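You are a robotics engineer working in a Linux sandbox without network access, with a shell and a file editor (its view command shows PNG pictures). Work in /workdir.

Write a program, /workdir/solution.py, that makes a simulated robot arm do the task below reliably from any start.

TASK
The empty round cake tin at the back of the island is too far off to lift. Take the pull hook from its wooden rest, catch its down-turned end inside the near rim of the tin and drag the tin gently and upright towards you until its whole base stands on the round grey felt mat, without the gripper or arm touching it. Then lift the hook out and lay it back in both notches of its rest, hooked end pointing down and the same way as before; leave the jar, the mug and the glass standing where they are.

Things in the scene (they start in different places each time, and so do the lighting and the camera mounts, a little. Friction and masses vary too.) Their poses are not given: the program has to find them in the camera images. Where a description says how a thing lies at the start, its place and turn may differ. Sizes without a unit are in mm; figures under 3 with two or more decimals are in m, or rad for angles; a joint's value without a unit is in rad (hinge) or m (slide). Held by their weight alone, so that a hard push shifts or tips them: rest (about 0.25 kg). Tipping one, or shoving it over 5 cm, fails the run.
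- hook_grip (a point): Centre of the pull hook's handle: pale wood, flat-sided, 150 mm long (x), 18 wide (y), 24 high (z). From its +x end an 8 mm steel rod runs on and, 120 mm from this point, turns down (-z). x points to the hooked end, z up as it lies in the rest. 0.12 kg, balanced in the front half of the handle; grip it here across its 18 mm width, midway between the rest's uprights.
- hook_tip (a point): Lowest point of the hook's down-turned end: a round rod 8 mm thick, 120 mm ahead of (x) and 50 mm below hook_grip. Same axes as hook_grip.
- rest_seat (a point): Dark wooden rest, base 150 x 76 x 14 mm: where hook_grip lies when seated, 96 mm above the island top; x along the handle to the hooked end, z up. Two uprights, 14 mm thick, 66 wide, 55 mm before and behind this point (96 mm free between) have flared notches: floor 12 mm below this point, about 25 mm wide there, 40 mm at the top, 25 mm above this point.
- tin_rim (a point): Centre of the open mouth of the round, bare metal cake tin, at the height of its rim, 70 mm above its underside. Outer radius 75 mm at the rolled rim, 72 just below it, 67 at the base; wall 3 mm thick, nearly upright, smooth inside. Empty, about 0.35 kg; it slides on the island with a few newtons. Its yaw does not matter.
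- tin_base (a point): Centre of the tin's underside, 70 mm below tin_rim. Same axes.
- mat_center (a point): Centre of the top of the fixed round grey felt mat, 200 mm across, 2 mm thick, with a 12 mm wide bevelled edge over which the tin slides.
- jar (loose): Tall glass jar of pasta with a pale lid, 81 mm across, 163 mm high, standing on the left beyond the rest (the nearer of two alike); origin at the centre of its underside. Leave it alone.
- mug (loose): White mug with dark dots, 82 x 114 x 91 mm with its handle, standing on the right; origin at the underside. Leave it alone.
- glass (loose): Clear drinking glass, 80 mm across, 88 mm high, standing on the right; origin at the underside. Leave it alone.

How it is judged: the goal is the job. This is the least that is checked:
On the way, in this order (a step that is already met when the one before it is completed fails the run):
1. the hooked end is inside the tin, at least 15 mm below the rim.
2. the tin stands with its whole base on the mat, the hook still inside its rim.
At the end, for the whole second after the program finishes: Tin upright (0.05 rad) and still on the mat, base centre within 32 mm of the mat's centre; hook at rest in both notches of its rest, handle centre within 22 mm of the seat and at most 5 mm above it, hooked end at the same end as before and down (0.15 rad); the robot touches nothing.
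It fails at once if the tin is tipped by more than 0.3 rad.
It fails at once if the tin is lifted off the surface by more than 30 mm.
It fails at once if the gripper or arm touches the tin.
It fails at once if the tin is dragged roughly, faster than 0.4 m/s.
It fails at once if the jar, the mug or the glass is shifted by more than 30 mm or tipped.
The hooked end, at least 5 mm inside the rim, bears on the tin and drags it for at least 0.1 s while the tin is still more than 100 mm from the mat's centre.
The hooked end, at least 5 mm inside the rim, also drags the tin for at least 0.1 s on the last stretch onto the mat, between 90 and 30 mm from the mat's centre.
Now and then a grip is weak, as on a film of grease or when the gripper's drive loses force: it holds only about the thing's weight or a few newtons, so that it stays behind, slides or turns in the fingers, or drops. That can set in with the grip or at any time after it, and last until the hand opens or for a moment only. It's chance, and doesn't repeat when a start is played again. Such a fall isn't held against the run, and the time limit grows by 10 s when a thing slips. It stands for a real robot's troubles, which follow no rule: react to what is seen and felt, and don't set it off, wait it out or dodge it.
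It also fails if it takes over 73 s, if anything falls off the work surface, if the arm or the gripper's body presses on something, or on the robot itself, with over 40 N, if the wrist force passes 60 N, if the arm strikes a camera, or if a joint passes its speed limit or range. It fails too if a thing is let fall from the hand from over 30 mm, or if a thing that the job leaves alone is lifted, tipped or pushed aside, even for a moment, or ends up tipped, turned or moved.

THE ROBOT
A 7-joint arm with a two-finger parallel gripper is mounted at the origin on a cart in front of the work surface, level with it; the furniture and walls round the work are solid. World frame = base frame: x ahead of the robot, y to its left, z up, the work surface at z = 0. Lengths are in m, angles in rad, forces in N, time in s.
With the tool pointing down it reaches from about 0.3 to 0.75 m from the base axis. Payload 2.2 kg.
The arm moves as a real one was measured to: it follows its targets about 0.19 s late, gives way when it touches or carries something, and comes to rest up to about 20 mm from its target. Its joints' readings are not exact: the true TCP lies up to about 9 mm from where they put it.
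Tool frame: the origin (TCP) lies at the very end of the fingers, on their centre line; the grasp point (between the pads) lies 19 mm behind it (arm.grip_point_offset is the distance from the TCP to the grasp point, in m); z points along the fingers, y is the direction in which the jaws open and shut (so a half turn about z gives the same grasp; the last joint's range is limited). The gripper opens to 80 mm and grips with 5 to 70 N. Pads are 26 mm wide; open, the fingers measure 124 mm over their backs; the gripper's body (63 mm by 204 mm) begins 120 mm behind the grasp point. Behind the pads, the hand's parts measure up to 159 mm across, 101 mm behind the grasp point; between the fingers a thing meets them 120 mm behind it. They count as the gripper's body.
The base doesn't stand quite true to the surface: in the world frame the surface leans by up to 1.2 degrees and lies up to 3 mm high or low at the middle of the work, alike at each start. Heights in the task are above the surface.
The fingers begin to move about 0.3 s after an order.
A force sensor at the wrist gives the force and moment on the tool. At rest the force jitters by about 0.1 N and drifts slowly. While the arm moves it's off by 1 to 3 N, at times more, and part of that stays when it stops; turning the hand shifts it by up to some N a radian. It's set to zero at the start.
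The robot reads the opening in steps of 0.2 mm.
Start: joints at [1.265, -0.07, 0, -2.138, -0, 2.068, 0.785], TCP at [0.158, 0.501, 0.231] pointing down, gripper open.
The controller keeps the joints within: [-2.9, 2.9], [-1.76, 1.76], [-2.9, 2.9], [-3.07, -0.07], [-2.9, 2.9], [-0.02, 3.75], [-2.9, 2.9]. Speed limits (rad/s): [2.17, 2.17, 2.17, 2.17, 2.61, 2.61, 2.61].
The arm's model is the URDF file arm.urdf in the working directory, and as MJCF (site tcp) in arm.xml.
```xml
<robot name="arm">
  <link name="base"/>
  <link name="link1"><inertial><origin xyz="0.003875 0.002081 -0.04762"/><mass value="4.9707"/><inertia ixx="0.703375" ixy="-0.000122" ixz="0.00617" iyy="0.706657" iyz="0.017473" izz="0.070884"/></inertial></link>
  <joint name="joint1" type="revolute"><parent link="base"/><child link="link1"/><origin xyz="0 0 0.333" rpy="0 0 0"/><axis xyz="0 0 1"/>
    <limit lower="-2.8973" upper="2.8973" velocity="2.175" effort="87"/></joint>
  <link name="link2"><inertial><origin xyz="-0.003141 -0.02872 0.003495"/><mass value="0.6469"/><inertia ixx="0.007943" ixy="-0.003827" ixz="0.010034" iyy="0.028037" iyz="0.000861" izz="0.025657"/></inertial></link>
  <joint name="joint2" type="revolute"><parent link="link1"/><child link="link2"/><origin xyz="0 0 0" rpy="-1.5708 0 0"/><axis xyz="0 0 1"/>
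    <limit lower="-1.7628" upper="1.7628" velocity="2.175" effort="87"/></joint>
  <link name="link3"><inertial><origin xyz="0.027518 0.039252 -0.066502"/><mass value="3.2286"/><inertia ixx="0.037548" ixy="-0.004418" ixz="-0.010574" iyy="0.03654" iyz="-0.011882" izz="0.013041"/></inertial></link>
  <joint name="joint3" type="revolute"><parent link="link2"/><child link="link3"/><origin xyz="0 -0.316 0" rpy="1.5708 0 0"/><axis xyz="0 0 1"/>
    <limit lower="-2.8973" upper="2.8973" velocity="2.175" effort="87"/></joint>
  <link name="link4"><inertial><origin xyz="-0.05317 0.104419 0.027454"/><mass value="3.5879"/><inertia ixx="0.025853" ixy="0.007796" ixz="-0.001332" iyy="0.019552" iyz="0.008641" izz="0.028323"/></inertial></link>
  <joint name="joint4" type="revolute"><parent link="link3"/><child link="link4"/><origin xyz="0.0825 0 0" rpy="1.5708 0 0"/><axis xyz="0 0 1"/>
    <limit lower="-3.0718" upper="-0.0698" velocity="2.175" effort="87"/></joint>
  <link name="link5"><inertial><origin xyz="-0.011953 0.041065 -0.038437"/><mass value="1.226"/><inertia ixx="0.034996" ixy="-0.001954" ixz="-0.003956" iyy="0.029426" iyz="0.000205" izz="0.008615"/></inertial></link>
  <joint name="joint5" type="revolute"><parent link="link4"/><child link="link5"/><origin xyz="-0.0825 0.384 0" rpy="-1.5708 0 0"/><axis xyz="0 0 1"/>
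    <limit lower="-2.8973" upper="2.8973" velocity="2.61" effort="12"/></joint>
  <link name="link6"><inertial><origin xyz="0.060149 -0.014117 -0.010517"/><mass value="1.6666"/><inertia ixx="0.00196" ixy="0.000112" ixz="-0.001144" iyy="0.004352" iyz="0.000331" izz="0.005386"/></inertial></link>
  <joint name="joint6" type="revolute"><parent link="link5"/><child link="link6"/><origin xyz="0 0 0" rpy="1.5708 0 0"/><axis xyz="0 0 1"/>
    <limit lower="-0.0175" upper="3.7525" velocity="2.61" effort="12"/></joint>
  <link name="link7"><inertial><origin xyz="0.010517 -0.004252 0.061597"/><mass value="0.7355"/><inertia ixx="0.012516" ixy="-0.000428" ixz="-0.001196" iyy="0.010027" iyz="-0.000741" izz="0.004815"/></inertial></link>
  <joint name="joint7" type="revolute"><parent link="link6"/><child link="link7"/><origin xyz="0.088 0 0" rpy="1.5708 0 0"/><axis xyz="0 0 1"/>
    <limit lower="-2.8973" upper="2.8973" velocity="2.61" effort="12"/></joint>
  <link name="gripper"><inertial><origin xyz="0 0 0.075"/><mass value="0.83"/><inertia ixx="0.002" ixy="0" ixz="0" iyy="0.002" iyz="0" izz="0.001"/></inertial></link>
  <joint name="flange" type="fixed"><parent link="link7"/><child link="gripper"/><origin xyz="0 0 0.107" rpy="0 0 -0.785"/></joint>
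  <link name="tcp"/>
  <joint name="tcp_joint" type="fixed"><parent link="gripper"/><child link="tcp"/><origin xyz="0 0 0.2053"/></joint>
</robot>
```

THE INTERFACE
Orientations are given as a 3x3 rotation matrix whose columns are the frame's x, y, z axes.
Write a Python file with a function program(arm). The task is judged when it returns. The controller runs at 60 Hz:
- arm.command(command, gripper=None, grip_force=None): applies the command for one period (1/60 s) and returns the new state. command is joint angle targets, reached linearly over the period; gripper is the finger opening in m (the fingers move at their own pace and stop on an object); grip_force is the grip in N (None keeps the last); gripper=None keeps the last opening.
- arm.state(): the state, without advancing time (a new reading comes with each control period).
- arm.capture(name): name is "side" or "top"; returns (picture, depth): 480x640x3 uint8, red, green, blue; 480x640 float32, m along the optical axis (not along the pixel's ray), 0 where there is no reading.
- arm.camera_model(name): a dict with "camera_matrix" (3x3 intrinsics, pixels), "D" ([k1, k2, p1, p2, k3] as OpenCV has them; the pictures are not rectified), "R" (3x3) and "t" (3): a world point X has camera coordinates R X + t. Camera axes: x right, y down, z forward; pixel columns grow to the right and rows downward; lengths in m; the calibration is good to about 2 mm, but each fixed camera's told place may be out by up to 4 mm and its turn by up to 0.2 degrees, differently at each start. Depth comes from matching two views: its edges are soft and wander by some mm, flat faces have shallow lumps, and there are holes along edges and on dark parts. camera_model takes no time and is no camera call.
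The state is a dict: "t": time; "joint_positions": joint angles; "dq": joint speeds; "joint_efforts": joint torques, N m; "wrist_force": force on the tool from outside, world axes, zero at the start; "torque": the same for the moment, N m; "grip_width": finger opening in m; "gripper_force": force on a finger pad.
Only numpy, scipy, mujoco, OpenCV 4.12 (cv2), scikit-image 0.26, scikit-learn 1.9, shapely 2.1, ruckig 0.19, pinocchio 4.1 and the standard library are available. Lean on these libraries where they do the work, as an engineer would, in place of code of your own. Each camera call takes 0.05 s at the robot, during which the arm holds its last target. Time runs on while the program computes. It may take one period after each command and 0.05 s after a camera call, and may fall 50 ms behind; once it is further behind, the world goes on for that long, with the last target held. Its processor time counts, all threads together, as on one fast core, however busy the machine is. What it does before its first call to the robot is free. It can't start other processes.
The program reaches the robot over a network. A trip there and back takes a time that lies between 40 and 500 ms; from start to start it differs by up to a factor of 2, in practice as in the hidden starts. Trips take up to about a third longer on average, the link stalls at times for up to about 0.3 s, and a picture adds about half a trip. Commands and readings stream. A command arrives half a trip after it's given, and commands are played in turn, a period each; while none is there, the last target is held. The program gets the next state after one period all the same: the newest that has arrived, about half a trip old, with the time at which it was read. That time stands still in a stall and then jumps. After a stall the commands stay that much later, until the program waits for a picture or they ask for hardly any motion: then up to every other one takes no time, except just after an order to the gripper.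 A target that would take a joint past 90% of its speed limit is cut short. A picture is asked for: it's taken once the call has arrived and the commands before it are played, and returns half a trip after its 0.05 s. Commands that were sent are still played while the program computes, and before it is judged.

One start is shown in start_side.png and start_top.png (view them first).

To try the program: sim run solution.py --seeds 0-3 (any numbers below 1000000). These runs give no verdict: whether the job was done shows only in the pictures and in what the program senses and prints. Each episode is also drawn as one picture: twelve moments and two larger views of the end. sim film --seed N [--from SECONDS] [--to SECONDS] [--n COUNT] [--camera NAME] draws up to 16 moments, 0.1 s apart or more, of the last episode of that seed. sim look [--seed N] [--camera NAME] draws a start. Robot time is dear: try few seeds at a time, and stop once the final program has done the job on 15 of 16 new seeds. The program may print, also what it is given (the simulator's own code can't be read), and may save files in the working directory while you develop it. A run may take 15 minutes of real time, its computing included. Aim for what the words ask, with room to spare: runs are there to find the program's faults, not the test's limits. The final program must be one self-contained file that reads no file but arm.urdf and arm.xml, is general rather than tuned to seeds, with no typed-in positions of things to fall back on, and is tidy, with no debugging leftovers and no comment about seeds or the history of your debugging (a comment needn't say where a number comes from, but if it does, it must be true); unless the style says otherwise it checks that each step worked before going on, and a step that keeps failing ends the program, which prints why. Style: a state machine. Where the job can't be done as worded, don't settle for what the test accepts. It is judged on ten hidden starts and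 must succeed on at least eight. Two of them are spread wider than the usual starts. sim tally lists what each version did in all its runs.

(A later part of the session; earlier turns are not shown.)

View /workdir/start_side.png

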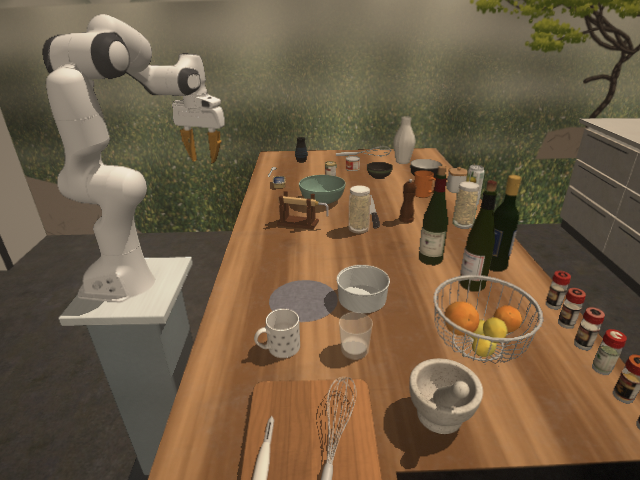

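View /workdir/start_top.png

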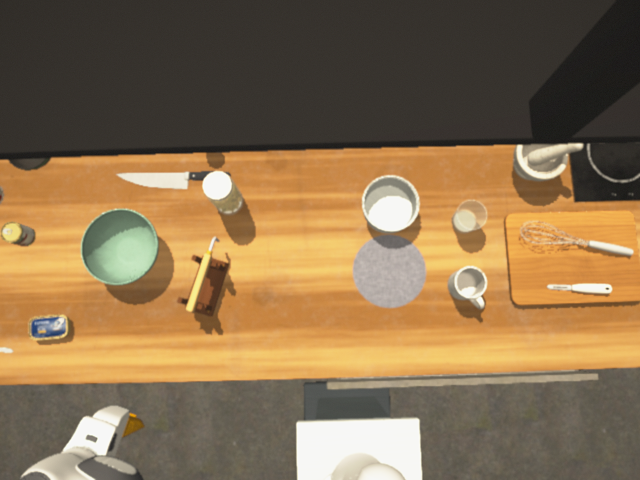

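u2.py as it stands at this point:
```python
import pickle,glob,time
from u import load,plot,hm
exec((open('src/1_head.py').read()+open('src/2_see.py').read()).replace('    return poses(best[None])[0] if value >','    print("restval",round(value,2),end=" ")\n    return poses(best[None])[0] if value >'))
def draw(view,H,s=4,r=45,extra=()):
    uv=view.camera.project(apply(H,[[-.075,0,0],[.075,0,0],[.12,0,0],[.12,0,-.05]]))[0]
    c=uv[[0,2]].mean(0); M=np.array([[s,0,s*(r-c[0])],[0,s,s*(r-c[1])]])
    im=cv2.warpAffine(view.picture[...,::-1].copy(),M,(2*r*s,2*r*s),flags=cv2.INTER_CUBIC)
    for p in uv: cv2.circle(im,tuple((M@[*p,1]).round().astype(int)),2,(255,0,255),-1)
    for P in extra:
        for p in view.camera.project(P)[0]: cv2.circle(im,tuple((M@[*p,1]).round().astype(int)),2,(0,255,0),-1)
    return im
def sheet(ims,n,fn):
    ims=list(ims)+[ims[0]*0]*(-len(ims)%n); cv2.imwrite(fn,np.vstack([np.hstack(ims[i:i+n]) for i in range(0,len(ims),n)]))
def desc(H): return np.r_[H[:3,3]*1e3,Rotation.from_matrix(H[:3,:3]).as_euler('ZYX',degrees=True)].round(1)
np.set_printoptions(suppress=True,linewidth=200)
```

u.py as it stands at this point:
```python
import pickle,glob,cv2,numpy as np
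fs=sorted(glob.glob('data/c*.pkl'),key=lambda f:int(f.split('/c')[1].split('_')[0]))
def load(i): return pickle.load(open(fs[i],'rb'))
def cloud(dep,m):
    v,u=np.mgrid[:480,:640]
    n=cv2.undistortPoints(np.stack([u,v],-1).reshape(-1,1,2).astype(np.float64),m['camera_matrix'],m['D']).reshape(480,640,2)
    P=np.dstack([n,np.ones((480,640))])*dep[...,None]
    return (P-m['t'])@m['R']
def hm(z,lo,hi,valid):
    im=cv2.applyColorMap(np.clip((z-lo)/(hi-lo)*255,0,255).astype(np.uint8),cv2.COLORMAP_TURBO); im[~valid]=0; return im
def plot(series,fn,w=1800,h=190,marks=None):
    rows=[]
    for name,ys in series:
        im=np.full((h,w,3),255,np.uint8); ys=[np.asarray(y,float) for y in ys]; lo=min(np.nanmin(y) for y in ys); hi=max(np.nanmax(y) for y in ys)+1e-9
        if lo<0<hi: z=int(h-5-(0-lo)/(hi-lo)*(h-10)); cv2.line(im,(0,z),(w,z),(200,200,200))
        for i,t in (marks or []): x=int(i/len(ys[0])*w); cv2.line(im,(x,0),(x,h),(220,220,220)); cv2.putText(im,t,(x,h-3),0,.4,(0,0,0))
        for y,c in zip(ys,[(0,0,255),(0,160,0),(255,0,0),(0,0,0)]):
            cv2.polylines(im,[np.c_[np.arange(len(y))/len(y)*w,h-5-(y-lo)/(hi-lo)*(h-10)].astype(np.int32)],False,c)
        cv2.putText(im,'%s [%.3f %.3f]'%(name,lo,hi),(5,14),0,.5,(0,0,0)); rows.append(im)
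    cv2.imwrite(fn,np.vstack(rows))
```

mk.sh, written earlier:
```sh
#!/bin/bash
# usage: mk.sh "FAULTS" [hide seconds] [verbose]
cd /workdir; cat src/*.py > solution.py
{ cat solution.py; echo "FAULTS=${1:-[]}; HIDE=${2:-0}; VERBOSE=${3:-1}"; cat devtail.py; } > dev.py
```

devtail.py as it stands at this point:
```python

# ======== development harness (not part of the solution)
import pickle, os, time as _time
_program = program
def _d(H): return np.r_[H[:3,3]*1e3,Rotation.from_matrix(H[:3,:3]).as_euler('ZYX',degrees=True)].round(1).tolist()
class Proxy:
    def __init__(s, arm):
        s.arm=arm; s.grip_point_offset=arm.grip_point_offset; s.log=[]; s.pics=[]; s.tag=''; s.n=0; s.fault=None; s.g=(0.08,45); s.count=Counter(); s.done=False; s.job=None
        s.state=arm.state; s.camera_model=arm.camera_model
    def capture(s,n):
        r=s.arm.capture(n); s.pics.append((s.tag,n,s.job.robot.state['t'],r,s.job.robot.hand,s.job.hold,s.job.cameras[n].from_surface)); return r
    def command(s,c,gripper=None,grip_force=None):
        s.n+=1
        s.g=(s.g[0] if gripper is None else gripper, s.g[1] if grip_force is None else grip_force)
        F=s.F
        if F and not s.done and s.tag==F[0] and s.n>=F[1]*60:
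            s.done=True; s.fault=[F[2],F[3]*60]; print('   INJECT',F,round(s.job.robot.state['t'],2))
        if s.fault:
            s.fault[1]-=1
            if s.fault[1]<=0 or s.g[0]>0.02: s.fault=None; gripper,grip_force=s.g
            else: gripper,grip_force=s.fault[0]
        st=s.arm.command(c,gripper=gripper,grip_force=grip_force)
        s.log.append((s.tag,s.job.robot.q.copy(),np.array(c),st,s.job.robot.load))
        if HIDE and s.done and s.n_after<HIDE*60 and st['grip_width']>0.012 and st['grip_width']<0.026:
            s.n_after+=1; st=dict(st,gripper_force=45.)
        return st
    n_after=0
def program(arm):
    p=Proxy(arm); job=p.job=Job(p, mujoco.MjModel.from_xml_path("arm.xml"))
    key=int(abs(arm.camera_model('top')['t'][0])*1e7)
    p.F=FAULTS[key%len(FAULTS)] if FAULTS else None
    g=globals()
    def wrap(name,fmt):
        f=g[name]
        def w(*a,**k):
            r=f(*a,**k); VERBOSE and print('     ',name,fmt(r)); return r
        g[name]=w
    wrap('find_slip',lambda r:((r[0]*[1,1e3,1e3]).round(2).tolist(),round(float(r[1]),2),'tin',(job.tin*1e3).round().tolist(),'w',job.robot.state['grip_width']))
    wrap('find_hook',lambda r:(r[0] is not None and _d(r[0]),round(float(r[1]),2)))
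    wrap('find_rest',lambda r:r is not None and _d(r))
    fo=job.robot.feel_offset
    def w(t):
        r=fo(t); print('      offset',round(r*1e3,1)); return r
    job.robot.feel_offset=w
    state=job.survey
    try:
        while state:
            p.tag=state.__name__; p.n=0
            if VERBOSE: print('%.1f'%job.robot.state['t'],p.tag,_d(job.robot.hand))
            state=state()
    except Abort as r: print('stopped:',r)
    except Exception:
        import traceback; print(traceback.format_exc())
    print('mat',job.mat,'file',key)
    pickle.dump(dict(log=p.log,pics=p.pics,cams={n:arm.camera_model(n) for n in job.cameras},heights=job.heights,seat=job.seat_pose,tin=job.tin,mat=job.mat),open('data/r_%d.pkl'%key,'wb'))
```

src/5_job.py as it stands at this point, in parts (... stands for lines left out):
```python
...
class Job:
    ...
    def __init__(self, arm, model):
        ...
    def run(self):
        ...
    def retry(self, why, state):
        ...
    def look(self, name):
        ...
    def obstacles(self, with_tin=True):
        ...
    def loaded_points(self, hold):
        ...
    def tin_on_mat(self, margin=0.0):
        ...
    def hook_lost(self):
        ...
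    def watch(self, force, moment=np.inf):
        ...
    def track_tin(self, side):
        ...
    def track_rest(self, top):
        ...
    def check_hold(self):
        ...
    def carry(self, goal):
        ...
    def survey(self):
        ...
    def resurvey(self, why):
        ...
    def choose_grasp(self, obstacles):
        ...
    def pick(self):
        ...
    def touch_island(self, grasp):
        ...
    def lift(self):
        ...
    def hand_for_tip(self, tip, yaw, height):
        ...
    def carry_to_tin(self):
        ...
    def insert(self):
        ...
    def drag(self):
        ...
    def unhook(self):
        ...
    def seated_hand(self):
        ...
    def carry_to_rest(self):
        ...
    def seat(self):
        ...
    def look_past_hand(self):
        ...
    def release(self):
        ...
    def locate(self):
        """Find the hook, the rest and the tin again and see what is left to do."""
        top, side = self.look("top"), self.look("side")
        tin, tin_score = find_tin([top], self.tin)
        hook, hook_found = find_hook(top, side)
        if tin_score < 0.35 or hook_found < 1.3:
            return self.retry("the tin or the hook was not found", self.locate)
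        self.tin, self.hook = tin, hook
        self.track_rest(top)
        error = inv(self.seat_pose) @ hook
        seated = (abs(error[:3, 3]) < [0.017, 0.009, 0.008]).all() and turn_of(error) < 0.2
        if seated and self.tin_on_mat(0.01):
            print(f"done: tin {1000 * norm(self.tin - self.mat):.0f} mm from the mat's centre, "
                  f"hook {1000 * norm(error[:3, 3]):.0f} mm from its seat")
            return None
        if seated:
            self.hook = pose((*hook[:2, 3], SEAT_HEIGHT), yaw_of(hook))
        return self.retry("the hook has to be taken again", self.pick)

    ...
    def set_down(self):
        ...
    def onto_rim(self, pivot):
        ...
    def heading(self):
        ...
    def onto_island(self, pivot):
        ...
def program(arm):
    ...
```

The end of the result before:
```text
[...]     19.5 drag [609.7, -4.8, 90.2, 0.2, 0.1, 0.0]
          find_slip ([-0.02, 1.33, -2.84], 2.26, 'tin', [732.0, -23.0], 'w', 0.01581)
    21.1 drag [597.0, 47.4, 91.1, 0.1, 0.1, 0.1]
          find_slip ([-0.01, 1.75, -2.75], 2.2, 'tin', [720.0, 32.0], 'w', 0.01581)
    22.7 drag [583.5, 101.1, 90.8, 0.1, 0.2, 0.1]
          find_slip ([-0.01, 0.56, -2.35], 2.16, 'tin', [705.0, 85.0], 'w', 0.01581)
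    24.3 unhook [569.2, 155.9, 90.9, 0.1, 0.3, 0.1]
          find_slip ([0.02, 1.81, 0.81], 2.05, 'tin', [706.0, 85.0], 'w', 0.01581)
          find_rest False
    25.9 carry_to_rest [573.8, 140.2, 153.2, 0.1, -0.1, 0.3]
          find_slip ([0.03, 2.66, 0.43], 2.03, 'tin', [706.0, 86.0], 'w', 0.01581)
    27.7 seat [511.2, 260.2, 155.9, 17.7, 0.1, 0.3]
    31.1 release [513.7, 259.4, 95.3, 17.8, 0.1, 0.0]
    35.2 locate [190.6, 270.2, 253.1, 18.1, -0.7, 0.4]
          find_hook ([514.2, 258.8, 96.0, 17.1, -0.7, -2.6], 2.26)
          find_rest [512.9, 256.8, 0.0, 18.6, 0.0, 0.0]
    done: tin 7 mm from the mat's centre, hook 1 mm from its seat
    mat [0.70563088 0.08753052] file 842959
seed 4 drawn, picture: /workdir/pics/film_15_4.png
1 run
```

```bash
cd /workdir; cat > pl.py <<'E'
import sys
from u2 import *
exec(open('src/3_plan.py').read()+open('src/4_robot.py').read())
d=pickle.load(open('data/r_%s.pkl'%sys.argv[1],'rb')); L=d['log']
if len(sys.argv)>2: L=[l for l in L if float(sys.argv[2])<l[3]['t']<float(sys.argv[3])]
m=mujoco.MjModel.from_xml_path('arm.xml'); D=mujoco.MjData(m)
def fk(q): D.qpos[:]=q; mujoco.mj_kinematics(m,D); return D.site_xpos[0].copy()
a=np.array([fk(l[1]) for l in L]); b=np.array([fk(l[3]['joint_positions']) for l in L]); ld=np.array([l[4] for l in L])
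marks=[(i,L[i][0]+'%.0f'%L[i][3]['t']) for i in range(1,len(L)) if L[i][0]!=L[i-1][0]]
e=np.array([b[i]-a[max(i-14,0):i+1][norm(a[max(i-14,0):i+1]-b[i],axis=1).argmin()] for i in range(len(L))])*1e3
plot([('z',[a[:,2],b[:,2]]),('cross-track mm',e.clip(-10,10).T),('speed',[norm(np.gradient(a,axis=0),axis=1).clip(0,.008)*60,norm(np.gradient(b,axis=0),axis=1).clip(0,.008)*60]),('F',ld[:,:3].T),('M',ld[:,3:].T),('w',[[l[3]['grip_width'] for l in L],[l[3]['gripper_force']/1e3 for l in L]])],'m.png',marks=marks,h=220)
E
python pl.py 842959
```

View /workdir/m.png

View /workdir/pics/film_15_4.png

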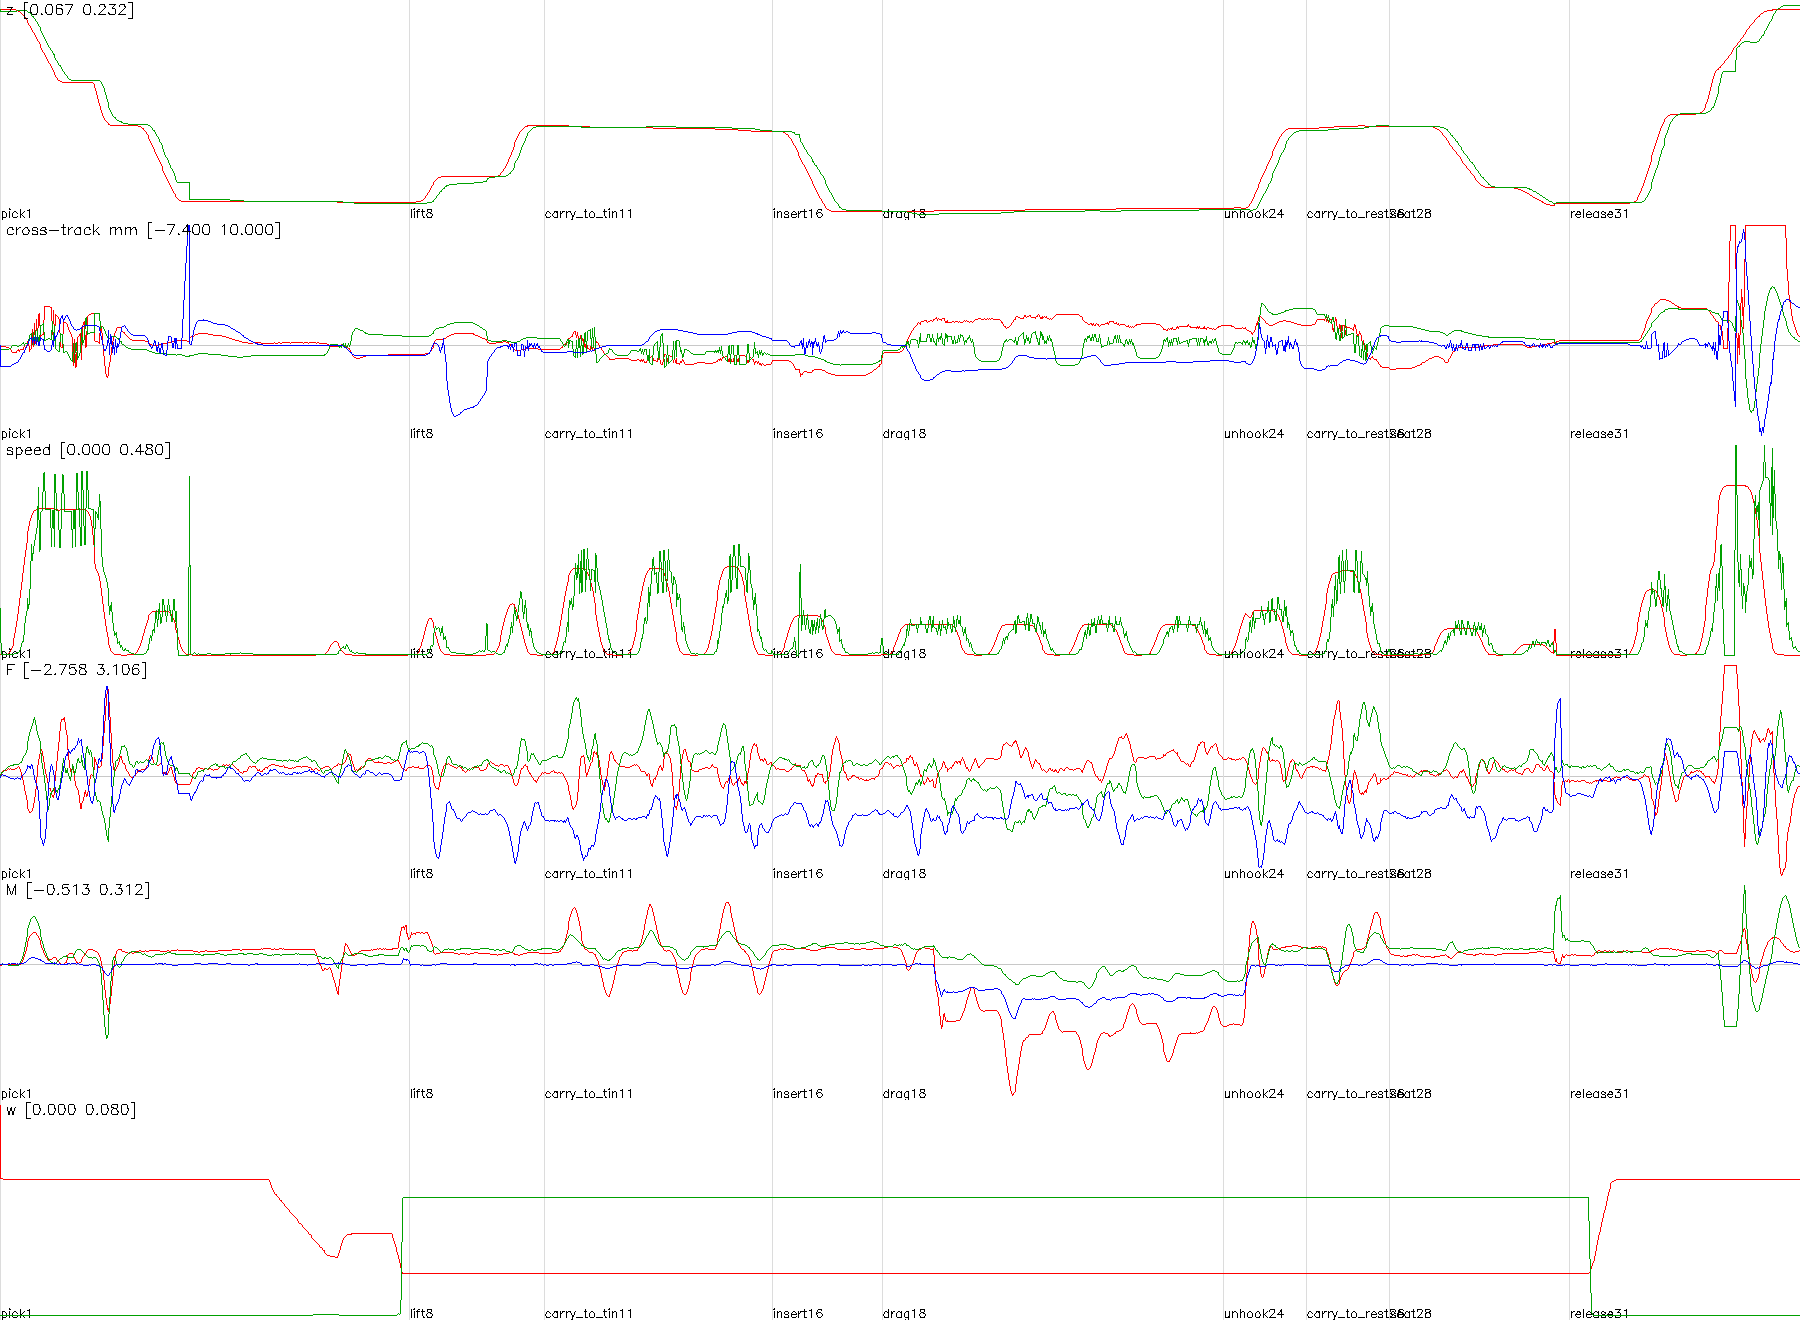

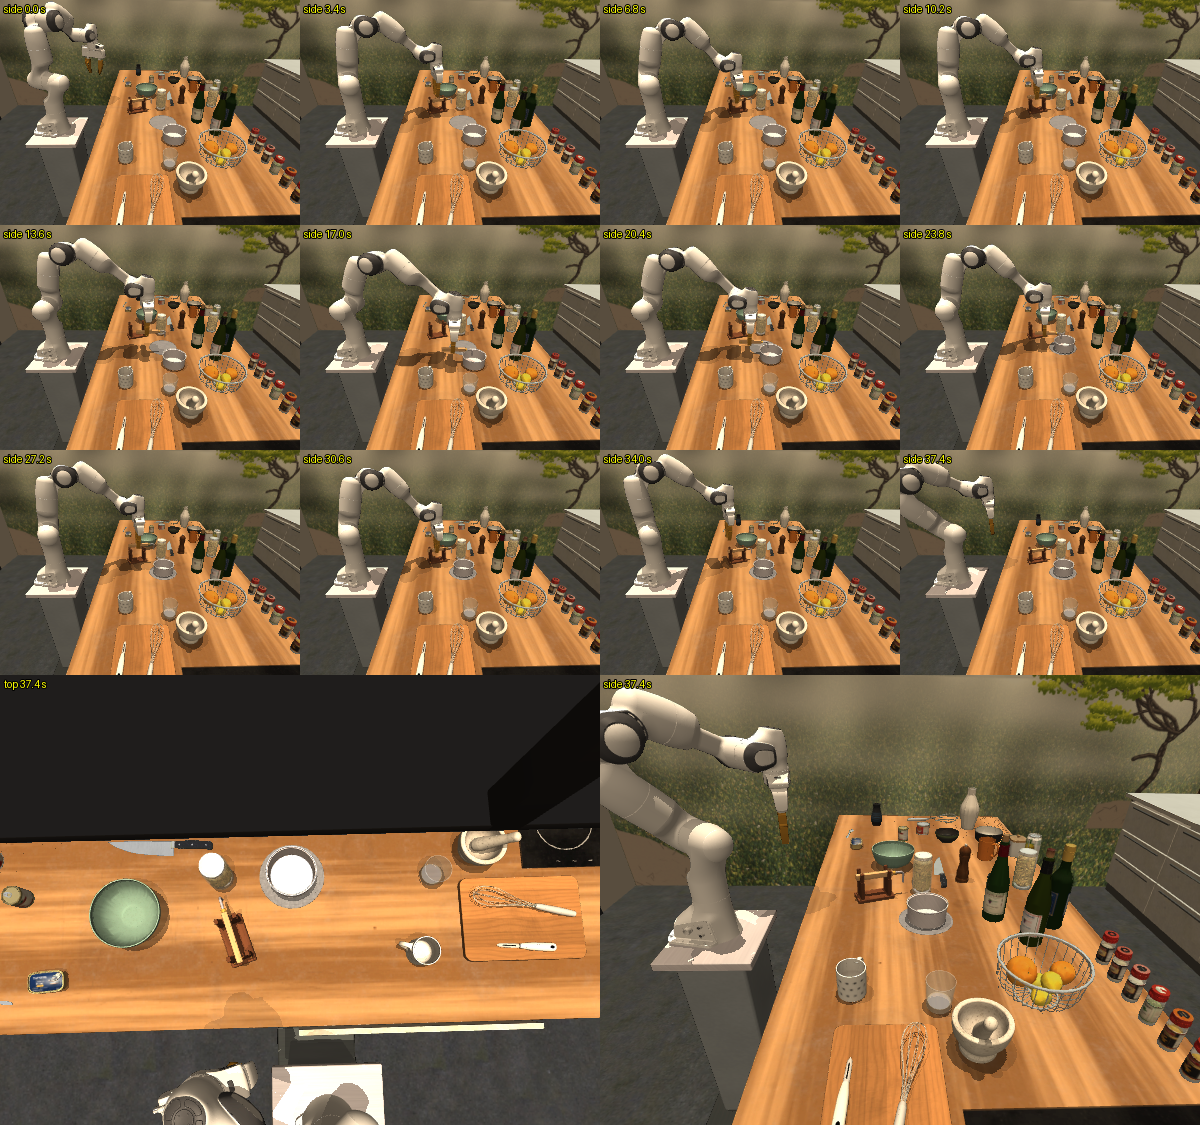

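```bash
cd /workdir; ./mk.sh "[('carry_to_tin',1.8,(0.0,1.0),99)]" 99; sim run dev.py --seeds 5;  ./mk.sh "[('carry_to_tin',1.8,(0.03,5.0),.4)]" 0; sim run dev.py --seeds 6
```

```text
seed 5: ran (35.48 s, 0.94 s of it while the program computed)
  peaks (forces smoothed over 0.04 s; joint_speed as a share of its limit): {'wrist_N': 4.22, 'joint_speed': 0.51}
  printed:
    0.0 survey [158.0, 500.6, 248.0, 72.5, 0.2, 0.0]
          find_hook ([442.9, 260.9, 96.8, 7.4, 0.4, 0.6], 2.13)
    0.0 pick [160.7, 504.3, 247.6, 72.5, 1.2, 0.3]
          offset -4.4
    8.4 lift [443.5, 261.2, 95.5, 7.4, 0.0, -0.0]
          find_slip ([0.0, -1.56, 0.54], 2.31, 'tin', [711.0, -74.0], 'w', 0.01581)
          find_slip ([-0.0, -0.28, 0.7], 2.23, 'tin', [711.0, -74.0], 'w', 0.01581)
    10.5 carry_to_tin [443.2, 261.7, 152.7, 7.4, -0.2, 0.1]
          find_slip ([-0.01, 0.58, 0.34], 2.34, 'tin', [711.0, -73.0], 'w', 0.01581)
       INJECT ('carry_to_tin', 1.8, (0.0, 1.0), 99) 12.57
          find_slip ([-0.02, 0.91, -1.02], 2.3, 'tin', [711.0, -73.0], 'w', 0.01767)
    13.9 insert [567.4, -28.5, 153.2, -11.5, -0.3, -0.0]
          find_rest [443.5, 261.0, 0.0, 7.5, 0.0, 0.0]
          find_slip ([0.0, 0.53, 0.45], 2.08, 'tin', [711.0, -75.0], 'w', 0.01767)
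    16.1 drag [566.7, -28.8, 91.2, -11.6, 0.1, -0.1]
          find_slip ([0.03, -1.93, 0.08], 2.01, 'tin', [679.0, -45.0], 'w', 0.01767)
    18.2 drag [508.1, 24.8, 91.7, -11.1, -0.1, -0.0]
          find_slip ([-0.03, -1.64, -1.5], 2.12, 'tin', [635.0, -8.0], 'w', 0.01767)
    19.8 drag [466.8, 61.9, 93.0, -11.1, -0.2, 0.0]
          find_slip ([-0.01, -1.48, 0.57], 2.15, 'tin', [593.0, 27.0], 'w', 0.01767)
    21.4 drag [423.7, 98.4, 93.1, -11.2, -0.1, 0.1]
          find_slip ([-0.04, -3.01, -4.74], 2.09, 'tin', [549.0, 68.0], 'w', 0.01767)
    23.0 unhook [378.2, 138.5, 93.6, -11.2, -0.0, 0.1]
          find_slip ([0.01, 0.12, 1.89], 2.34, 'tin', [547.0, 67.0], 'w', 0.01767)
          find_rest [443.6, 261.3, 0.0, 6.8, 0.0, 0.0]
    24.6 carry_to_rest [392.2, 128.3, 155.6, -11.3, -0.2, 0.4]
          find_slip ([-0.01, -0.27, -0.72], 2.25, 'tin', [549.0, 68.0], 'w', 0.01767)
    26.4 seat [442.5, 262.8, 155.3, 7.4, -0.3, 0.4]
    29.7 release [443.1, 261.5, 95.5, 7.5, 0.2, -0.0]
    33.5 locate [189.5, 270.1, 252.5, 7.8, -0.4, 0.3]
          find_hook ([440.9, 261.6, 96.4, 5.7, -1.5, 2.8], 2.21)
          find_rest [442.6, 261.7, 0.0, 6.9, 0.0, 0.0]
    done: tin 2 mm from the mat's centre, hook 2 mm from its seat
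    mat [0.54763305 0.06767037] file 834301
seed 5 drawn, picture: /workdir/pics/film_16_5.png
1 run
seed 6: ran (56.71 s, 1.6 s of it while the program computed)
  peaks (forces smoothed over 0.04 s; joint_speed as a share of its limit): {'wrist_N': 6.22, 'joint_speed': 0.55}
  printed:
    0.0 survey [158.0, 500.6, 248.0, 72.5, 0.2, 0.0]
          find_hook ([453.1, 329.4, 95.9, -20.9, -1.4, 4.6], 2.16)
    0.0 pick [160.9, 503.8, 244.7, 72.5, 1.1, 0.4]
          offset -3.6
    9.2 lift [452.8, 329.5, 96.4, -21.0, 0.0, 0.1]
          find_slip ([-0.07, -0.19, -2.7], 2.2, 'tin', [753.0, 122.0], 'w', 0.01581)
          find_slip ([-0.01, -0.67, 0.88], 2.24, 'tin', [753.0, 123.0], 'w', 0.01581)
    11.3 carry_to_tin [452.7, 329.7, 152.6, -20.9, -0.1, 0.2]
          find_slip ([-0.02, 1.27, -0.6], 2.21, 'tin', [751.0, 122.0], 'w', 0.01581)
       INJECT ('carry_to_tin', 1.8, (0.03, 5.0), 0.4) 13.6
          find_slip ([-0.0, 0.95, -0.97], 2.2, 'tin', [753.0, 122.0], 'w', 0.01767)
    13.9 s: the grip has slackened
    13.9 set_down [531.2, 199.0, 155.1, -4.5, -0.5, -0.0]
    15.1 release [509.9, 170.3, 158.5, -2.2, -0.5, -0.1]
    18.8 locate [191.1, 268.1, 251.1, -3.6, -0.7, 0.6]
          find_hook ([523.8, 207.7, 26.2, -7.5, -9.3, 6.5], 1.99)
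          find_rest [454.7, 327.2, 0.0, -20.0, 0.0, 0.0]
    18.8 s: the hook has to be taken again
    18.8 pick [191.1, 268.1, 251.1, -3.6, -0.7, 0.6]
          offset 3.0
    28.9 lift [544.1, 204.5, 29.6, -7.5, -9.4, 6.5]
          find_slip ([-0.03, -0.07, 0.94], 2.15, 'tin', [754.0, 123.0], 'w', 0.016275)
          find_slip ([-0.04, -1.42, 2.11], 2.26, 'tin', [752.0, 123.0], 'w', 0.016275)
    31.6 carry_to_tin [541.9, 205.0, 152.4, -7.4, -9.1, 6.4]
          find_slip ([-0.03, 3.42, 1.71], 2.12, 'tin', [753.0, 123.0], 'w', 0.016275)
    33.4 insert [619.5, 92.3, 154.9, 11.1, -0.3, -0.0]
          find_rest [453.2, 327.6, 0.0, -20.2, 0.0, 0.0]
          find_slip ([-0.04, 1.53, 1.36], 2.04, 'tin', [753.0, 122.0], 'w', 0.016275)
    35.7 drag [619.7, 91.4, 93.2, 11.3, 0.1, -0.1]
          find_slip ([-0.04, 0.14, 2.54], 1.97, 'tin', [715.0, 110.0], 'w', 0.016275)
    37.6 drag [550.6, 68.0, 92.5, 11.6, -0.3, -0.1]
          find_slip ([-0.02, -0.33, 3.19], 1.92, 'tin', [664.0, 94.0], 'w', 0.016275)
    39.1 drag [502.1, 52.5, 94.0, 11.6, -0.4, -0.1]
          find_slip ([-0.04, -5.47, 3.26], 2.0, 'tin', [614.0, 77.0], 'w', 0.016275)
    40.7 drag [452.3, 36.1, 94.4, 11.6, -0.3, -0.1]
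          find_slip ([-0.05, -4.78, 4.28], 2.2, 'tin', [560.0, 62.0], 'w', 0.016275)
    42.3 unhook [399.0, 17.9, 95.5, 11.6, -0.4, -0.1]
          find_slip ([-0.03, 1.11, 4.56], 2.39, 'tin', [560.0, 62.0], 'w', 0.016275)
          find_rest [452.5, 327.5, 0.0, -20.3, 0.0, 0.0]
    44.0 carry_to_rest [416.3, 25.2, 156.4, 11.8, -0.6, 0.0]
          find_slip ([-0.01, 0.18, 1.36], 2.24, 'tin', [560.0, 62.0], 'w', 0.016275)
          find_slip ([-0.04, -3.14, 0.2], 2.37, 'tin', [560.0, 62.0], 'w', 0.016275)
    47.6 seat [471.6, 322.6, 155.6, -20.5, -0.2, 0.2]
    50.7 release [471.8, 322.1, 96.7, -20.6, 0.0, -0.1]
    54.7 locate [189.3, 269.9, 251.9, -20.2, -0.2, 0.6]
          find_hook ([451.1, 332.0, 94.7, -21.2, -0.1, 6.7], 2.05)
          find_rest [455.0, 327.7, 0.0, -20.2, 0.0, 0.0]
    done: tin 5 mm from the mat's centre, hook 4 mm from its seat
    mat [0.55877152 0.05835708] file 528755
seed 6 drawn, picture: /workdir/pics/film_17_6.png
1 run
```

View /workdir/pics/film_17_6.png

```bash
cd /workdir; python - <<'E'
from u import *
keys={int(abs(load(i)['top_m']['t'][0])*1e7):i for i in range(12)}; print(keys)
s=open('devtail.py').read()
s=s.replace("p.F=FAULTS[key%len(FAULTS)] if FAULTS else None","p.F=(FAULTS.get(%r.get(key)) if isinstance(FAULTS,dict) else FAULTS[key%%len(FAULTS)]) if FAULTS else None"%keys)
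s=s.replace("'w',job.robot.state['grip_width'])","'w',job.robot.state['grip_width'],round(p.log[-1][3]['gripper_force'],1))")
open('devtail.py','w').write(s)
s=open('src/5_job.py').read()
s=s.replace('''        if seated:
            self.hook = pose((*hook[:2, 3], SEAT_HEIGHT), yaw_of(hook))
''','''        roll = np.arctan2(hook[2, 1], hook[2, 2])
        flat = np.rint(roll / (np.pi / 2)) * np.pi / 2
        if seated:
            self.hook = pose((*hook[:2, 3], SEAT_HEIGHT), yaw_of(hook))
        elif abs(roll - flat) < 0.25:
            self.hook = hook @ pose(roll=flat - roll)
''')
open('src/5_job.py','w').write(s)
E
./mk.sh "{7:('carry_to_tin',1.0,(0.0176,5.0),99),8:('drag',0.7,(0.0176,5.0),99),9:('carry_to_rest',.3,(0.04,5.0),.6)}" 99; sim run dev.py --seeds 7-9
```

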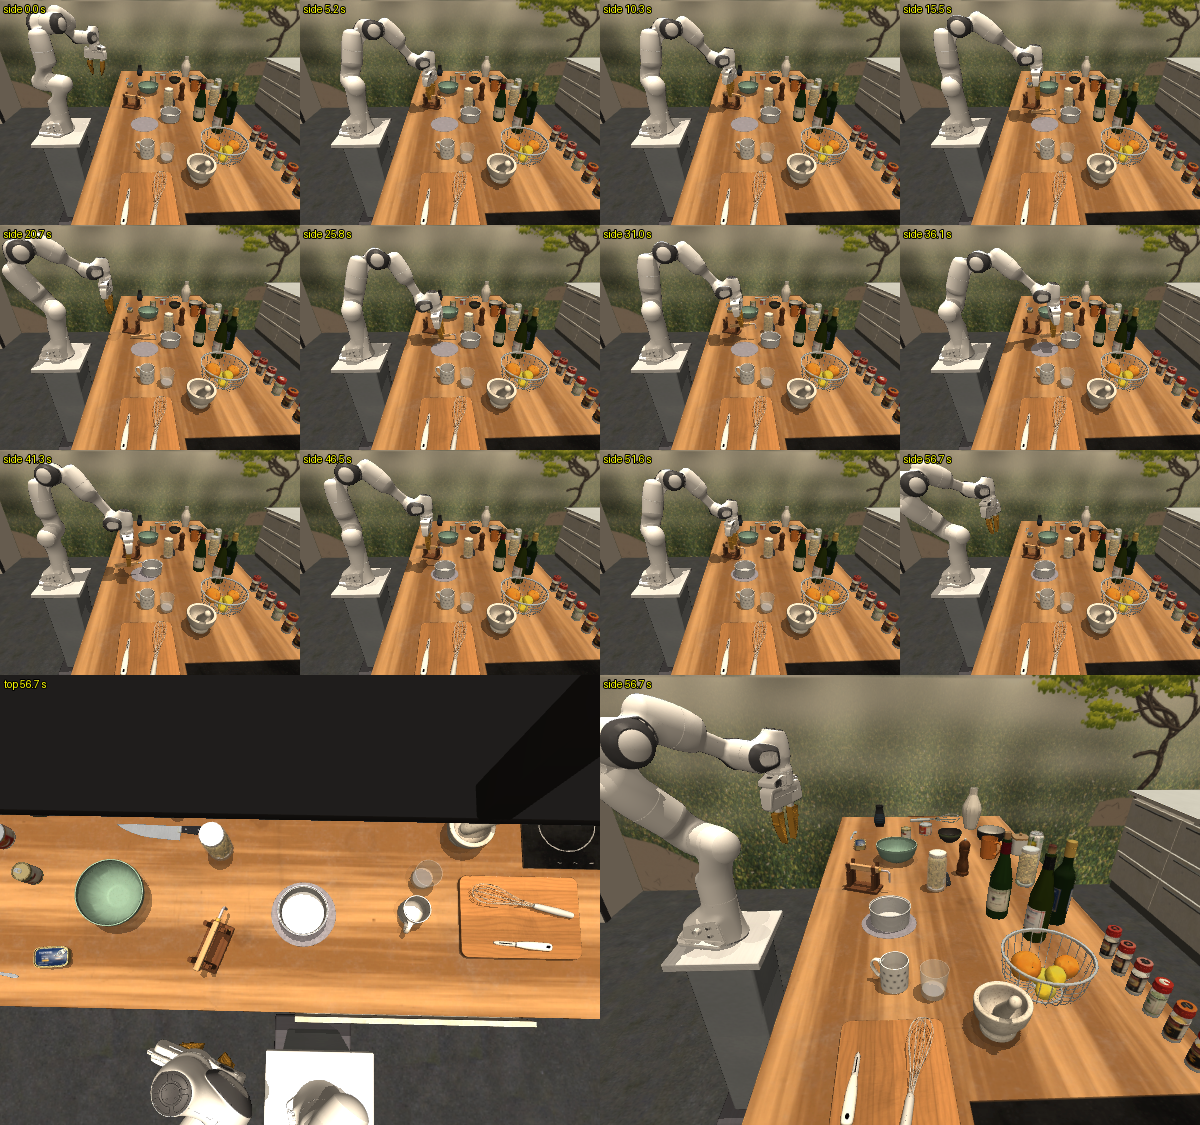

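```text
{853507: 0, 790944: 1, 844500: 2, 928768: 3, 842959: 4, 834301: 5, 528755: 6, 609246: 7, 845428: 8, 823440: 9, 706951: 10, 717283: 11}
seed 7: ran (37.16 s, 1.01 s of it while the program computed)
  peaks (forces smoothed over 0.04 s; joint_speed as a share of its limit): {'wrist_N': 4.36, 'joint_speed': 0.47}
  printed:
    0.0 survey [158.0, 500.6, 248.0, 72.5, 0.2, 0.0]
          find_hook ([542.2, 255.5, 95.6, -9.1, -1.5, 1.4], 2.24)
    0.0 pick [161.9, 503.9, 245.9, 72.5, 1.2, 0.6]
          offset 0.0
    7.1 lift [542.0, 254.2, 96.7, -8.9, 0.1, -0.1]
          find_slip ([-0.02, 1.72, -0.24], 2.16, 'tin', [780.0, -145.0], 'w', 0.01581, 45.0)
          find_slip ([-0.0, 1.24, 0.32], 2.25, 'tin', [782.0, -144.0], 'w', 0.01581, 45.0)
    9.6 carry_to_tin [542.2, 255.5, 154.7, -8.9, -0.0, -0.0]
       INJECT ('carry_to_tin', 1.0, (0.0176, 5.0), 99) 10.8
          find_slip ([0.0, 2.84, 0.08], 2.11, 'tin', [781.0, -144.0], 'w', 0.01767, 5.0)
          find_slip ([-0.02, 3.62, -1.92], 2.23, 'tin', [780.0, -144.0], 'w', 0.01767, 4.1)
          find_slip ([-0.0, 4.67, 1.38], 2.39, 'tin', [781.0, -145.0], 'w', 0.01767, 4.1)
    14.6 insert [648.3, -111.4, 156.8, -0.2, -0.1, -0.2]
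          find_rest [540.7, 254.0, 0.0, -8.4, 0.0, 0.0]
          find_slip ([0.01, 5.06, 0.97], 2.13, 'tin', [782.0, -147.0], 'w', 0.01767, 4.1)
    16.6 drag [647.6, -112.3, 94.4, -0.2, 0.3, -0.1]
          find_slip ([0.04, 5.02, 0.75], 2.28, 'tin', [765.0, -97.0], 'w', 0.01767, 4.2)
    18.7 drag [619.9, -33.1, 92.2, 0.0, 0.1, -0.0]
          find_slip ([0.01, 4.52, 2.38], 2.18, 'tin', [746.0, -41.0], 'w', 0.01767, 5.1)
    20.3 drag [598.5, 24.4, 93.2, -0.1, 0.0, 0.0]
          find_slip ([-0.01, 3.34, 0.14], 2.12, 'tin', [729.0, -1.0], 'w', 0.01767, 5.1)
    21.8 drag [583.2, 63.7, 93.2, -0.1, 0.1, 0.1]
          find_slip ([0.0, 3.79, 1.77], 2.18, 'tin', [715.0, 37.0], 'w', 0.01767, 5.1)
    23.2 drag [566.7, 103.0, 93.4, -0.1, 0.1, 0.1]
          find_slip ([0.01, 2.56, 1.16], 2.15, 'tin', [696.0, 76.0], 'w', 0.01767, 5.1)
    24.6 unhook [546.9, 144.8, 93.5, -0.1, 0.1, 0.1]
          find_slip ([-0.0, 3.38, 0.59], 2.13, 'tin', [696.0, 78.0], 'w', 0.01767, 4.1)
          find_rest False
    26.3 carry_to_rest [554.3, 129.8, 155.8, -0.1, -0.1, 0.3]
          find_slip ([0.01, 1.5, 0.34], 2.2, 'tin', [696.0, 77.0], 'w', 0.01767, 4.1)
    28.0 seat [540.8, 256.6, 156.8, -8.8, -0.0, 0.3]
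    31.0 release [540.7, 255.7, 96.8, -8.9, 0.3, 0.0]
    35.1 locate [188.3, 270.0, 252.7, -8.6, -0.3, 0.6]
          find_hook ([542.2, 258.7, 95.8, -10.0, -0.9, 0.5], 2.24)
          find_rest [539.8, 254.0, 0.0, -8.5, 0.0, 0.0]
    done: tin 5 mm from the mat's centre, hook 3 mm from its seat
    mat [0.69510995 0.07985392] file 609246
seed 8: ran (73.51 s, 2.23 s of it while the program computed)
  peaks (forces smoothed over 0.04 s; joint_speed as a share of its limit): {'wrist_N': 9.65, 'joint_speed': 0.5}
  printed:
    0.0 survey [158.0, 500.6, 248.0, 72.5, 0.2, 0.0]
          find_hook ([424.3, 176.8, 94.0, -12.0, -1.6, -2.9], 2.19)
    0.1 pick [160.1, 503.8, 242.1, 72.5, 1.1, 0.2]
          offset 3.2
    8.3 lift [424.2, 177.2, 95.7, -11.6, -0.1, 0.0]
          find_slip ([-0.02, -1.01, -1.08], 2.19, 'tin', [790.0, -51.0], 'w', 0.017515, 5.8)
    8.6 s: the grip has slackened
    8.6 set_down [424.2, 177.2, 95.7, -11.6, -0.1, 0.0]
    9.5 release [424.2, 177.2, 95.7, -11.5, -0.1, 0.0]
    13.3 locate [189.3, 271.4, 248.9, -11.0, -0.2, 0.2]
          find_hook ([424.7, 178.2, 94.6, -12.9, -1.4, -2.8], 2.16)
          find_rest [424.8, 175.7, 0.0, -10.9, 0.0, 0.0]
    13.3 s: the hook has to be taken again
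    13.3 pick [189.3, 271.4, 248.9, -11.0, -0.2, 0.2]
          offset 0.0
    19.4 lift [424.7, 178.6, 95.7, -12.8, -0.0, -0.0]
          find_slip ([-0.03, -0.51, -1.46], 2.24, 'tin', [789.0, -51.0], 'w', 0.015345, 45.0)
          find_slip ([-0.01, -0.11, -1.98], 2.09, 'tin', [789.0, -50.0], 'w', 0.015345, 45.0)
    22.0 carry_to_tin [424.0, 179.5, 154.9, -12.7, -0.0, 0.0]
          find_slip ([-0.01, 1.46, -1.11], 2.11, 'tin', [789.0, -50.0], 'w', 0.015345, 45.0)
          find_slip ([-0.03, -0.52, -1.59], 2.01, 'tin', [790.0, -51.0], 'w', 0.015345, 45.0)
          find_slip ([-0.05, -3.16, -0.96], 1.75, 'tin', [790.0, -50.0], 'w', 0.015345, 45.0)
    27.0 insert [688.4, -120.9, 154.4, 51.6, -0.1, -0.2]
          find_rest [425.5, 176.0, 0.0, -11.7, 0.0, 0.0]
          find_slip ([-0.07, -2.91, 0.82], 1.57, 'tin', [791.0, -53.0], 'w', 0.015345, 45.0)
    28.7 drag [688.1, -121.0, 91.4, 51.6, 0.1, 0.2]
          find_slip ([-0.04, 4.52, 0.74], 1.61, 'tin', [747.0, -13.0], 'w', 0.015345, 45.0)
    30.8 drag [626.4, -64.9, 90.0, 51.8, 0.0, 0.1]
          find_slip ([-0.05, 0.06, -0.18], 1.62, 'tin', [703.0, 29.0], 'w', 0.015345, 45.0)
    32.4 drag [581.9, -24.2, 91.3, 51.7, 0.0, 0.0]
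          find_slip ([-0.01, 5.1, 0.21], 1.67, 'tin', [657.0, 70.0], 'w', 0.015345, 45.0)
    34.1 drag [535.5, 16.6, 91.6, 51.8, 0.1, 0.1]
          find_slip ([0.08, 1.68, -7.04], 1.75, 'tin', [634.0, 90.0], 'w', 0.015345, 45.0)
    35.3 drag [511.5, 37.2, 92.0, 51.8, 0.1, 0.1]
          find_slip ([-0.05, -0.28, -0.59], 1.74, 'tin', [610.0, 112.0], 'w', 0.015345, 45.0)
    36.6 unhook [485.1, 59.5, 92.4, 51.8, 0.1, 0.1]
          find_slip ([0.0, 5.71, 2.18], 1.85, 'tin', [609.0, 113.0], 'w', 0.015345, 45.0)
          find_rest False
    38.2 carry_to_rest [499.9, 49.6, 154.8, 51.7, -0.2, -0.0]
       INJECT ('carry_to_rest', 0.3, (0.04, 5.0), 0.6) 38.7
          find_slip ([1.59, -71.54, -5.56], 0.73, 'tin', [609.0, 112.0], 'w', 0.039835, 0.0)
    39.4 s: the grip has slackened
    39.4 set_down [470.0, 100.9, 158.7, 28.9, -0.1, 0.2]
    40.2 release [480.8, 78.0, 158.4, 34.3, -0.2, 0.1]
    44.4 locate [188.7, 271.2, 252.8, 36.0, -0.5, 0.3]
          find_hook ([448.5, 101.7, 23.1, 29.4, -7.3, 91.3], 1.87)
          find_rest [423.0, 180.8, 0.0, -10.5, 0.0, 0.0]
    44.4 s: the hook has to be taken again
    44.4 pick [188.7, 271.2, 252.8, 36.0, -0.5, 0.3]
          offset 0.0
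    53.3 s: the fingers did not close flat on the handle
    53.3 release [414.6, 82.7, 22.0, 29.5, -7.5, -0.0]
    57.5 locate [189.5, 270.9, 249.2, 29.9, -0.4, 0.2]
          find_hook ([449.9, 101.1, 23.3, 29.2, -7.1, 88.8], 1.87)
          find_rest [421.7, 179.1, 0.0, -8.0, 0.0, 0.0]
    57.5 s: the hook has to be taken again
    57.5 pick [189.5, 270.9, 249.2, 29.9, -0.4, 0.2]
          offset -13.5
    67.5 s: the fingers did not close flat on the handle
    67.5 release [433.2, 90.0, 22.0, 29.2, -7.1, -0.0]
    71.5 locate [189.1, 267.2, 247.0, 29.3, 0.3, 0.1]
          find_hook ([462.5, 87.6, 14.2, 29.9, 0.4, 94.2], 1.79)
          find_rest [422.7, 179.9, 0.0, -9.8, 0.0, 0.0]
    71.5 s: the hook has to be taken again
    stopped: the hook has to be taken again, 4 times
    mat [0.60675855 0.11290354] file 823440
seed 9: stopped at 51.05 s: the program stopped with an error, or used up its computing time (51.05 s, 1.02 s of it while the program computed)
  peaks (forces smoothed over 0.04 s; joint_speed as a share of its limit): {'wrist_N': 4.28, 'joint_speed': 0.48}
  printed:
    Traceback (most recent call last):
      File "/workdir/dev.py", line 1199, in program
        pickle.dump(dict(log=p.log,pics=p.pics,cams={n:arm.camera_model(n) for n in job.cameras},heights=job.heights,seat=job.seat_pose,tin=job.tin,mat=job.mat),open('data/r_%d.pkl'%key,'wb'))
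        ~~~~~~~~~~~^^^^^^^^^^^^^^^^^^^^^^^^^^^^^^^^^^^^^^^^^^^^^^^^^^^^^^^^^^^^^^^^^^^^^^^^^^^^^^^^^^^^^^^^^^^^^^^^^^^^^^^^^^^^^^^^^^^^^^^^^^^^^^^^^^^^^^^^^^^^^^^^^^^^^^^^^^^^^^^^^^^^^^^^^^^^^
    OSError: [Errno 27] File too large
    0.0 survey [158.0, 500.6, 248.0, 72.5, 0.2, 0.0]
          find_hook ([439.5, 245.0, 94.4, -0.7, -1.0, -2.6], 2.23)
    0.0 pick [161.1, 504.3, 246.1, 72.5, 1.2, 0.4]
          offset -4.1
    8.2 lift [439.8, 245.3, 95.8, -0.7, -0.0, -0.0]
          find_slip ([0.01, -1.21, -1.25], 2.2, 'tin', [729.0, 47.0], 'w', 0.01581, 44.9)
          find_slip ([-0.01, 0.04, -0.27], 2.35, 'tin', [729.0, 47.0], 'w', 0.01581, 44.9)
    10.2 carry_to_tin [439.6, 245.7, 153.0, -0.7, -0.2, 0.1]
          find_slip ([-0.01, 1.07, -0.09], 2.28, 'tin', [728.0, 47.0], 'w', 0.01581, 44.9)
          find_slip ([-0.02, 2.42, -1.01], 2.0, 'tin', [729.0, 49.0], 'w', 0.01581, 44.9)
          find_slip ([-0.05, -2.54, 0.22], 1.74, 'tin', [729.0, 44.0], 'w', 0.01581, 44.9)
    15.1 insert [647.2, -82.1, 153.0, 51.5, -0.1, -0.3]
          find_rest [439.0, 243.5, 0.0, 0.2, 0.0, 0.0]
          find_slip ([-0.02, 1.75, 1.68], 1.8, 'tin', [729.0, 44.0], 'w', 0.01581, 44.9)
    17.5 drag [646.6, -82.0, 91.0, 51.4, 0.0, 0.0]
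       INJECT ('drag', 0.7, (0.0176, 5.0), 99) 18.37
          find_slip ([-0.13, -0.29, 1.38], 1.72, 'tin', [729.0, 44.0], 'w', 0.01767, 4.5)
          find_slip ([-0.12, 0.62, 2.28], 1.67, 'tin', [729.0, 44.0], 'w', 0.01767, 4.5)
    19.5 s: the tin did not follow the hook
    19.5 unhook [632.3, -155.6, 92.3, 52.0, -0.1, -0.1]
          find_slip ([-0.05, -1.75, -1.21], 1.81, 'tin', [721.0, 2.0], 'w', 0.01767, 4.1)
          find_rest [439.1, 244.0, 0.0, -0.3, 0.0, 0.0]
    21.6 carry_to_tin [637.8, -138.2, 153.7, 52.0, -0.4, -0.2]
          find_slip ([-0.04, -2.62, -0.3], 1.81, 'tin', [720.0, 2.0], 'w', 0.01767, 4.1)
    22.9 insert [639.5, -125.7, 155.5, 51.7, -0.3, -0.0]
          find_rest [439.4, 243.3, 0.0, -1.3, 0.0, 0.0]
          find_slip ([-0.03, -3.29, 1.12], 1.82, 'tin', [720.0, 2.0], 'w', 0.01767, 4.1)
    24.9 drag [637.9, -126.1, 94.4, 51.6, -0.1, 0.2]
          find_slip ([-0.14, 0.29, 1.63], 1.68, 'tin', [720.0, 2.0], 'w', 0.01767, 4.4)
          find_slip ([-0.12, -4.46, 4.19], 1.72, 'tin', [712.0, -44.0], 'w', 0.01767, 4.4)
    26.8 drag [621.9, -200.0, 93.3, 51.5, -0.1, -0.1]
          find_slip ([-0.09, 0.92, -0.85], 1.75, 'tin', [712.0, -44.0], 'w', 0.01767, 4.4)
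    28.4 s: the tin did not follow the hook
    28.4 unhook [611.2, -249.3, 92.8, 51.5, -0.1, -0.2]
          find_slip ([-0.04, -0.71, -1.12], 1.76, 'tin', [705.0, -93.0], 'w', 0.01767, 4.1)
          find_rest [439.3, 243.4, 0.0, -1.2, 0.0, 0.0]
    30.1 carry_to_tin [617.4, -232.1, 153.5, 51.7, -0.3, -0.2]
          find_slip ([-0.04, -2.17, 0.24], 1.79, 'tin', [705.0, -93.0], 'w', 0.01767, 4.1)
    31.2 insert [621.8, -220.3, 153.4, 51.6, -0.3, -0.2]
          find_rest [439.4, 243.6, 0.0, 0.2, 0.0, 0.0]
          find_slip ([-0.05, 0.44, -0.41], 1.87, 'tin', [705.0, -93.0], 'w', 0.01767, 4.1)
    32.9 drag [619.1, -220.3, 93.4, 51.6, -0.1, 0.1]
          find_slip ([-0.11, -1.5, 1.97], 1.7, 'tin', [692.0, -141.0], 'w', 0.01767, 4.3)
    34.9 unhook [593.9, -298.2, 92.8, 51.5, -0.1, -0.2]
          find_slip ([-0.05, 0.9, -2.52], 1.76, 'tin', [693.0, -142.0], 'w', 0.01767, 4.1)
          find_rest [439.2, 243.9, 0.0, -0.5, 0.0, 0.0]
    36.6 carry_to_rest [602.3, -281.8, 153.4, 51.7, -0.2, -0.2]
          find_slip ([-0.01, 1.18, -0.8], 1.99, 'tin', [695.0, -138.0], 'w', 0.01767, 4.1)
          find_slip ([-0.02, 1.73, -1.06], 1.97, 'tin', [695.0, -138.0], 'w', 0.01767, 4.1)
          find_slip ([-0.02, 1.27, -1.12], 2.31, 'tin', [695.0, -140.0], 'w', 0.01767, 4.1)
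          find_slip ([-0.0, 0.1, -0.11], 2.33, 'tin', [696.0, -139.0], 'w', 0.01767, 4.1)
    43.3 seat [437.9, 245.4, 157.4, -0.6, -0.2, 0.2]
    46.8 release [439.9, 245.4, 95.8, -0.7, 0.1, -0.0]
    50.5 locate [190.0, 270.1, 252.5, -0.7, -0.4, 0.3]
          find_hook ([439.7, 245.9, 94.8, -2.3, -1.5, -3.6], 2.24)
          find_rest [439.2, 243.8, 0.0, -0.8, 0.0, 0.0]
    done: tin 7 mm from the mat's centre, hook 1 mm from its seat
    mat [ 0.68683572 -0.14728785] file 845428
seed 7 drawn, picture: /workdir/pics/film_20_7.png
seed 8 drawn, picture: /workdir/pics/film_20_8.png
seed 9 drawn, picture: /workdir/pics/film_20_9.png
3 run
```

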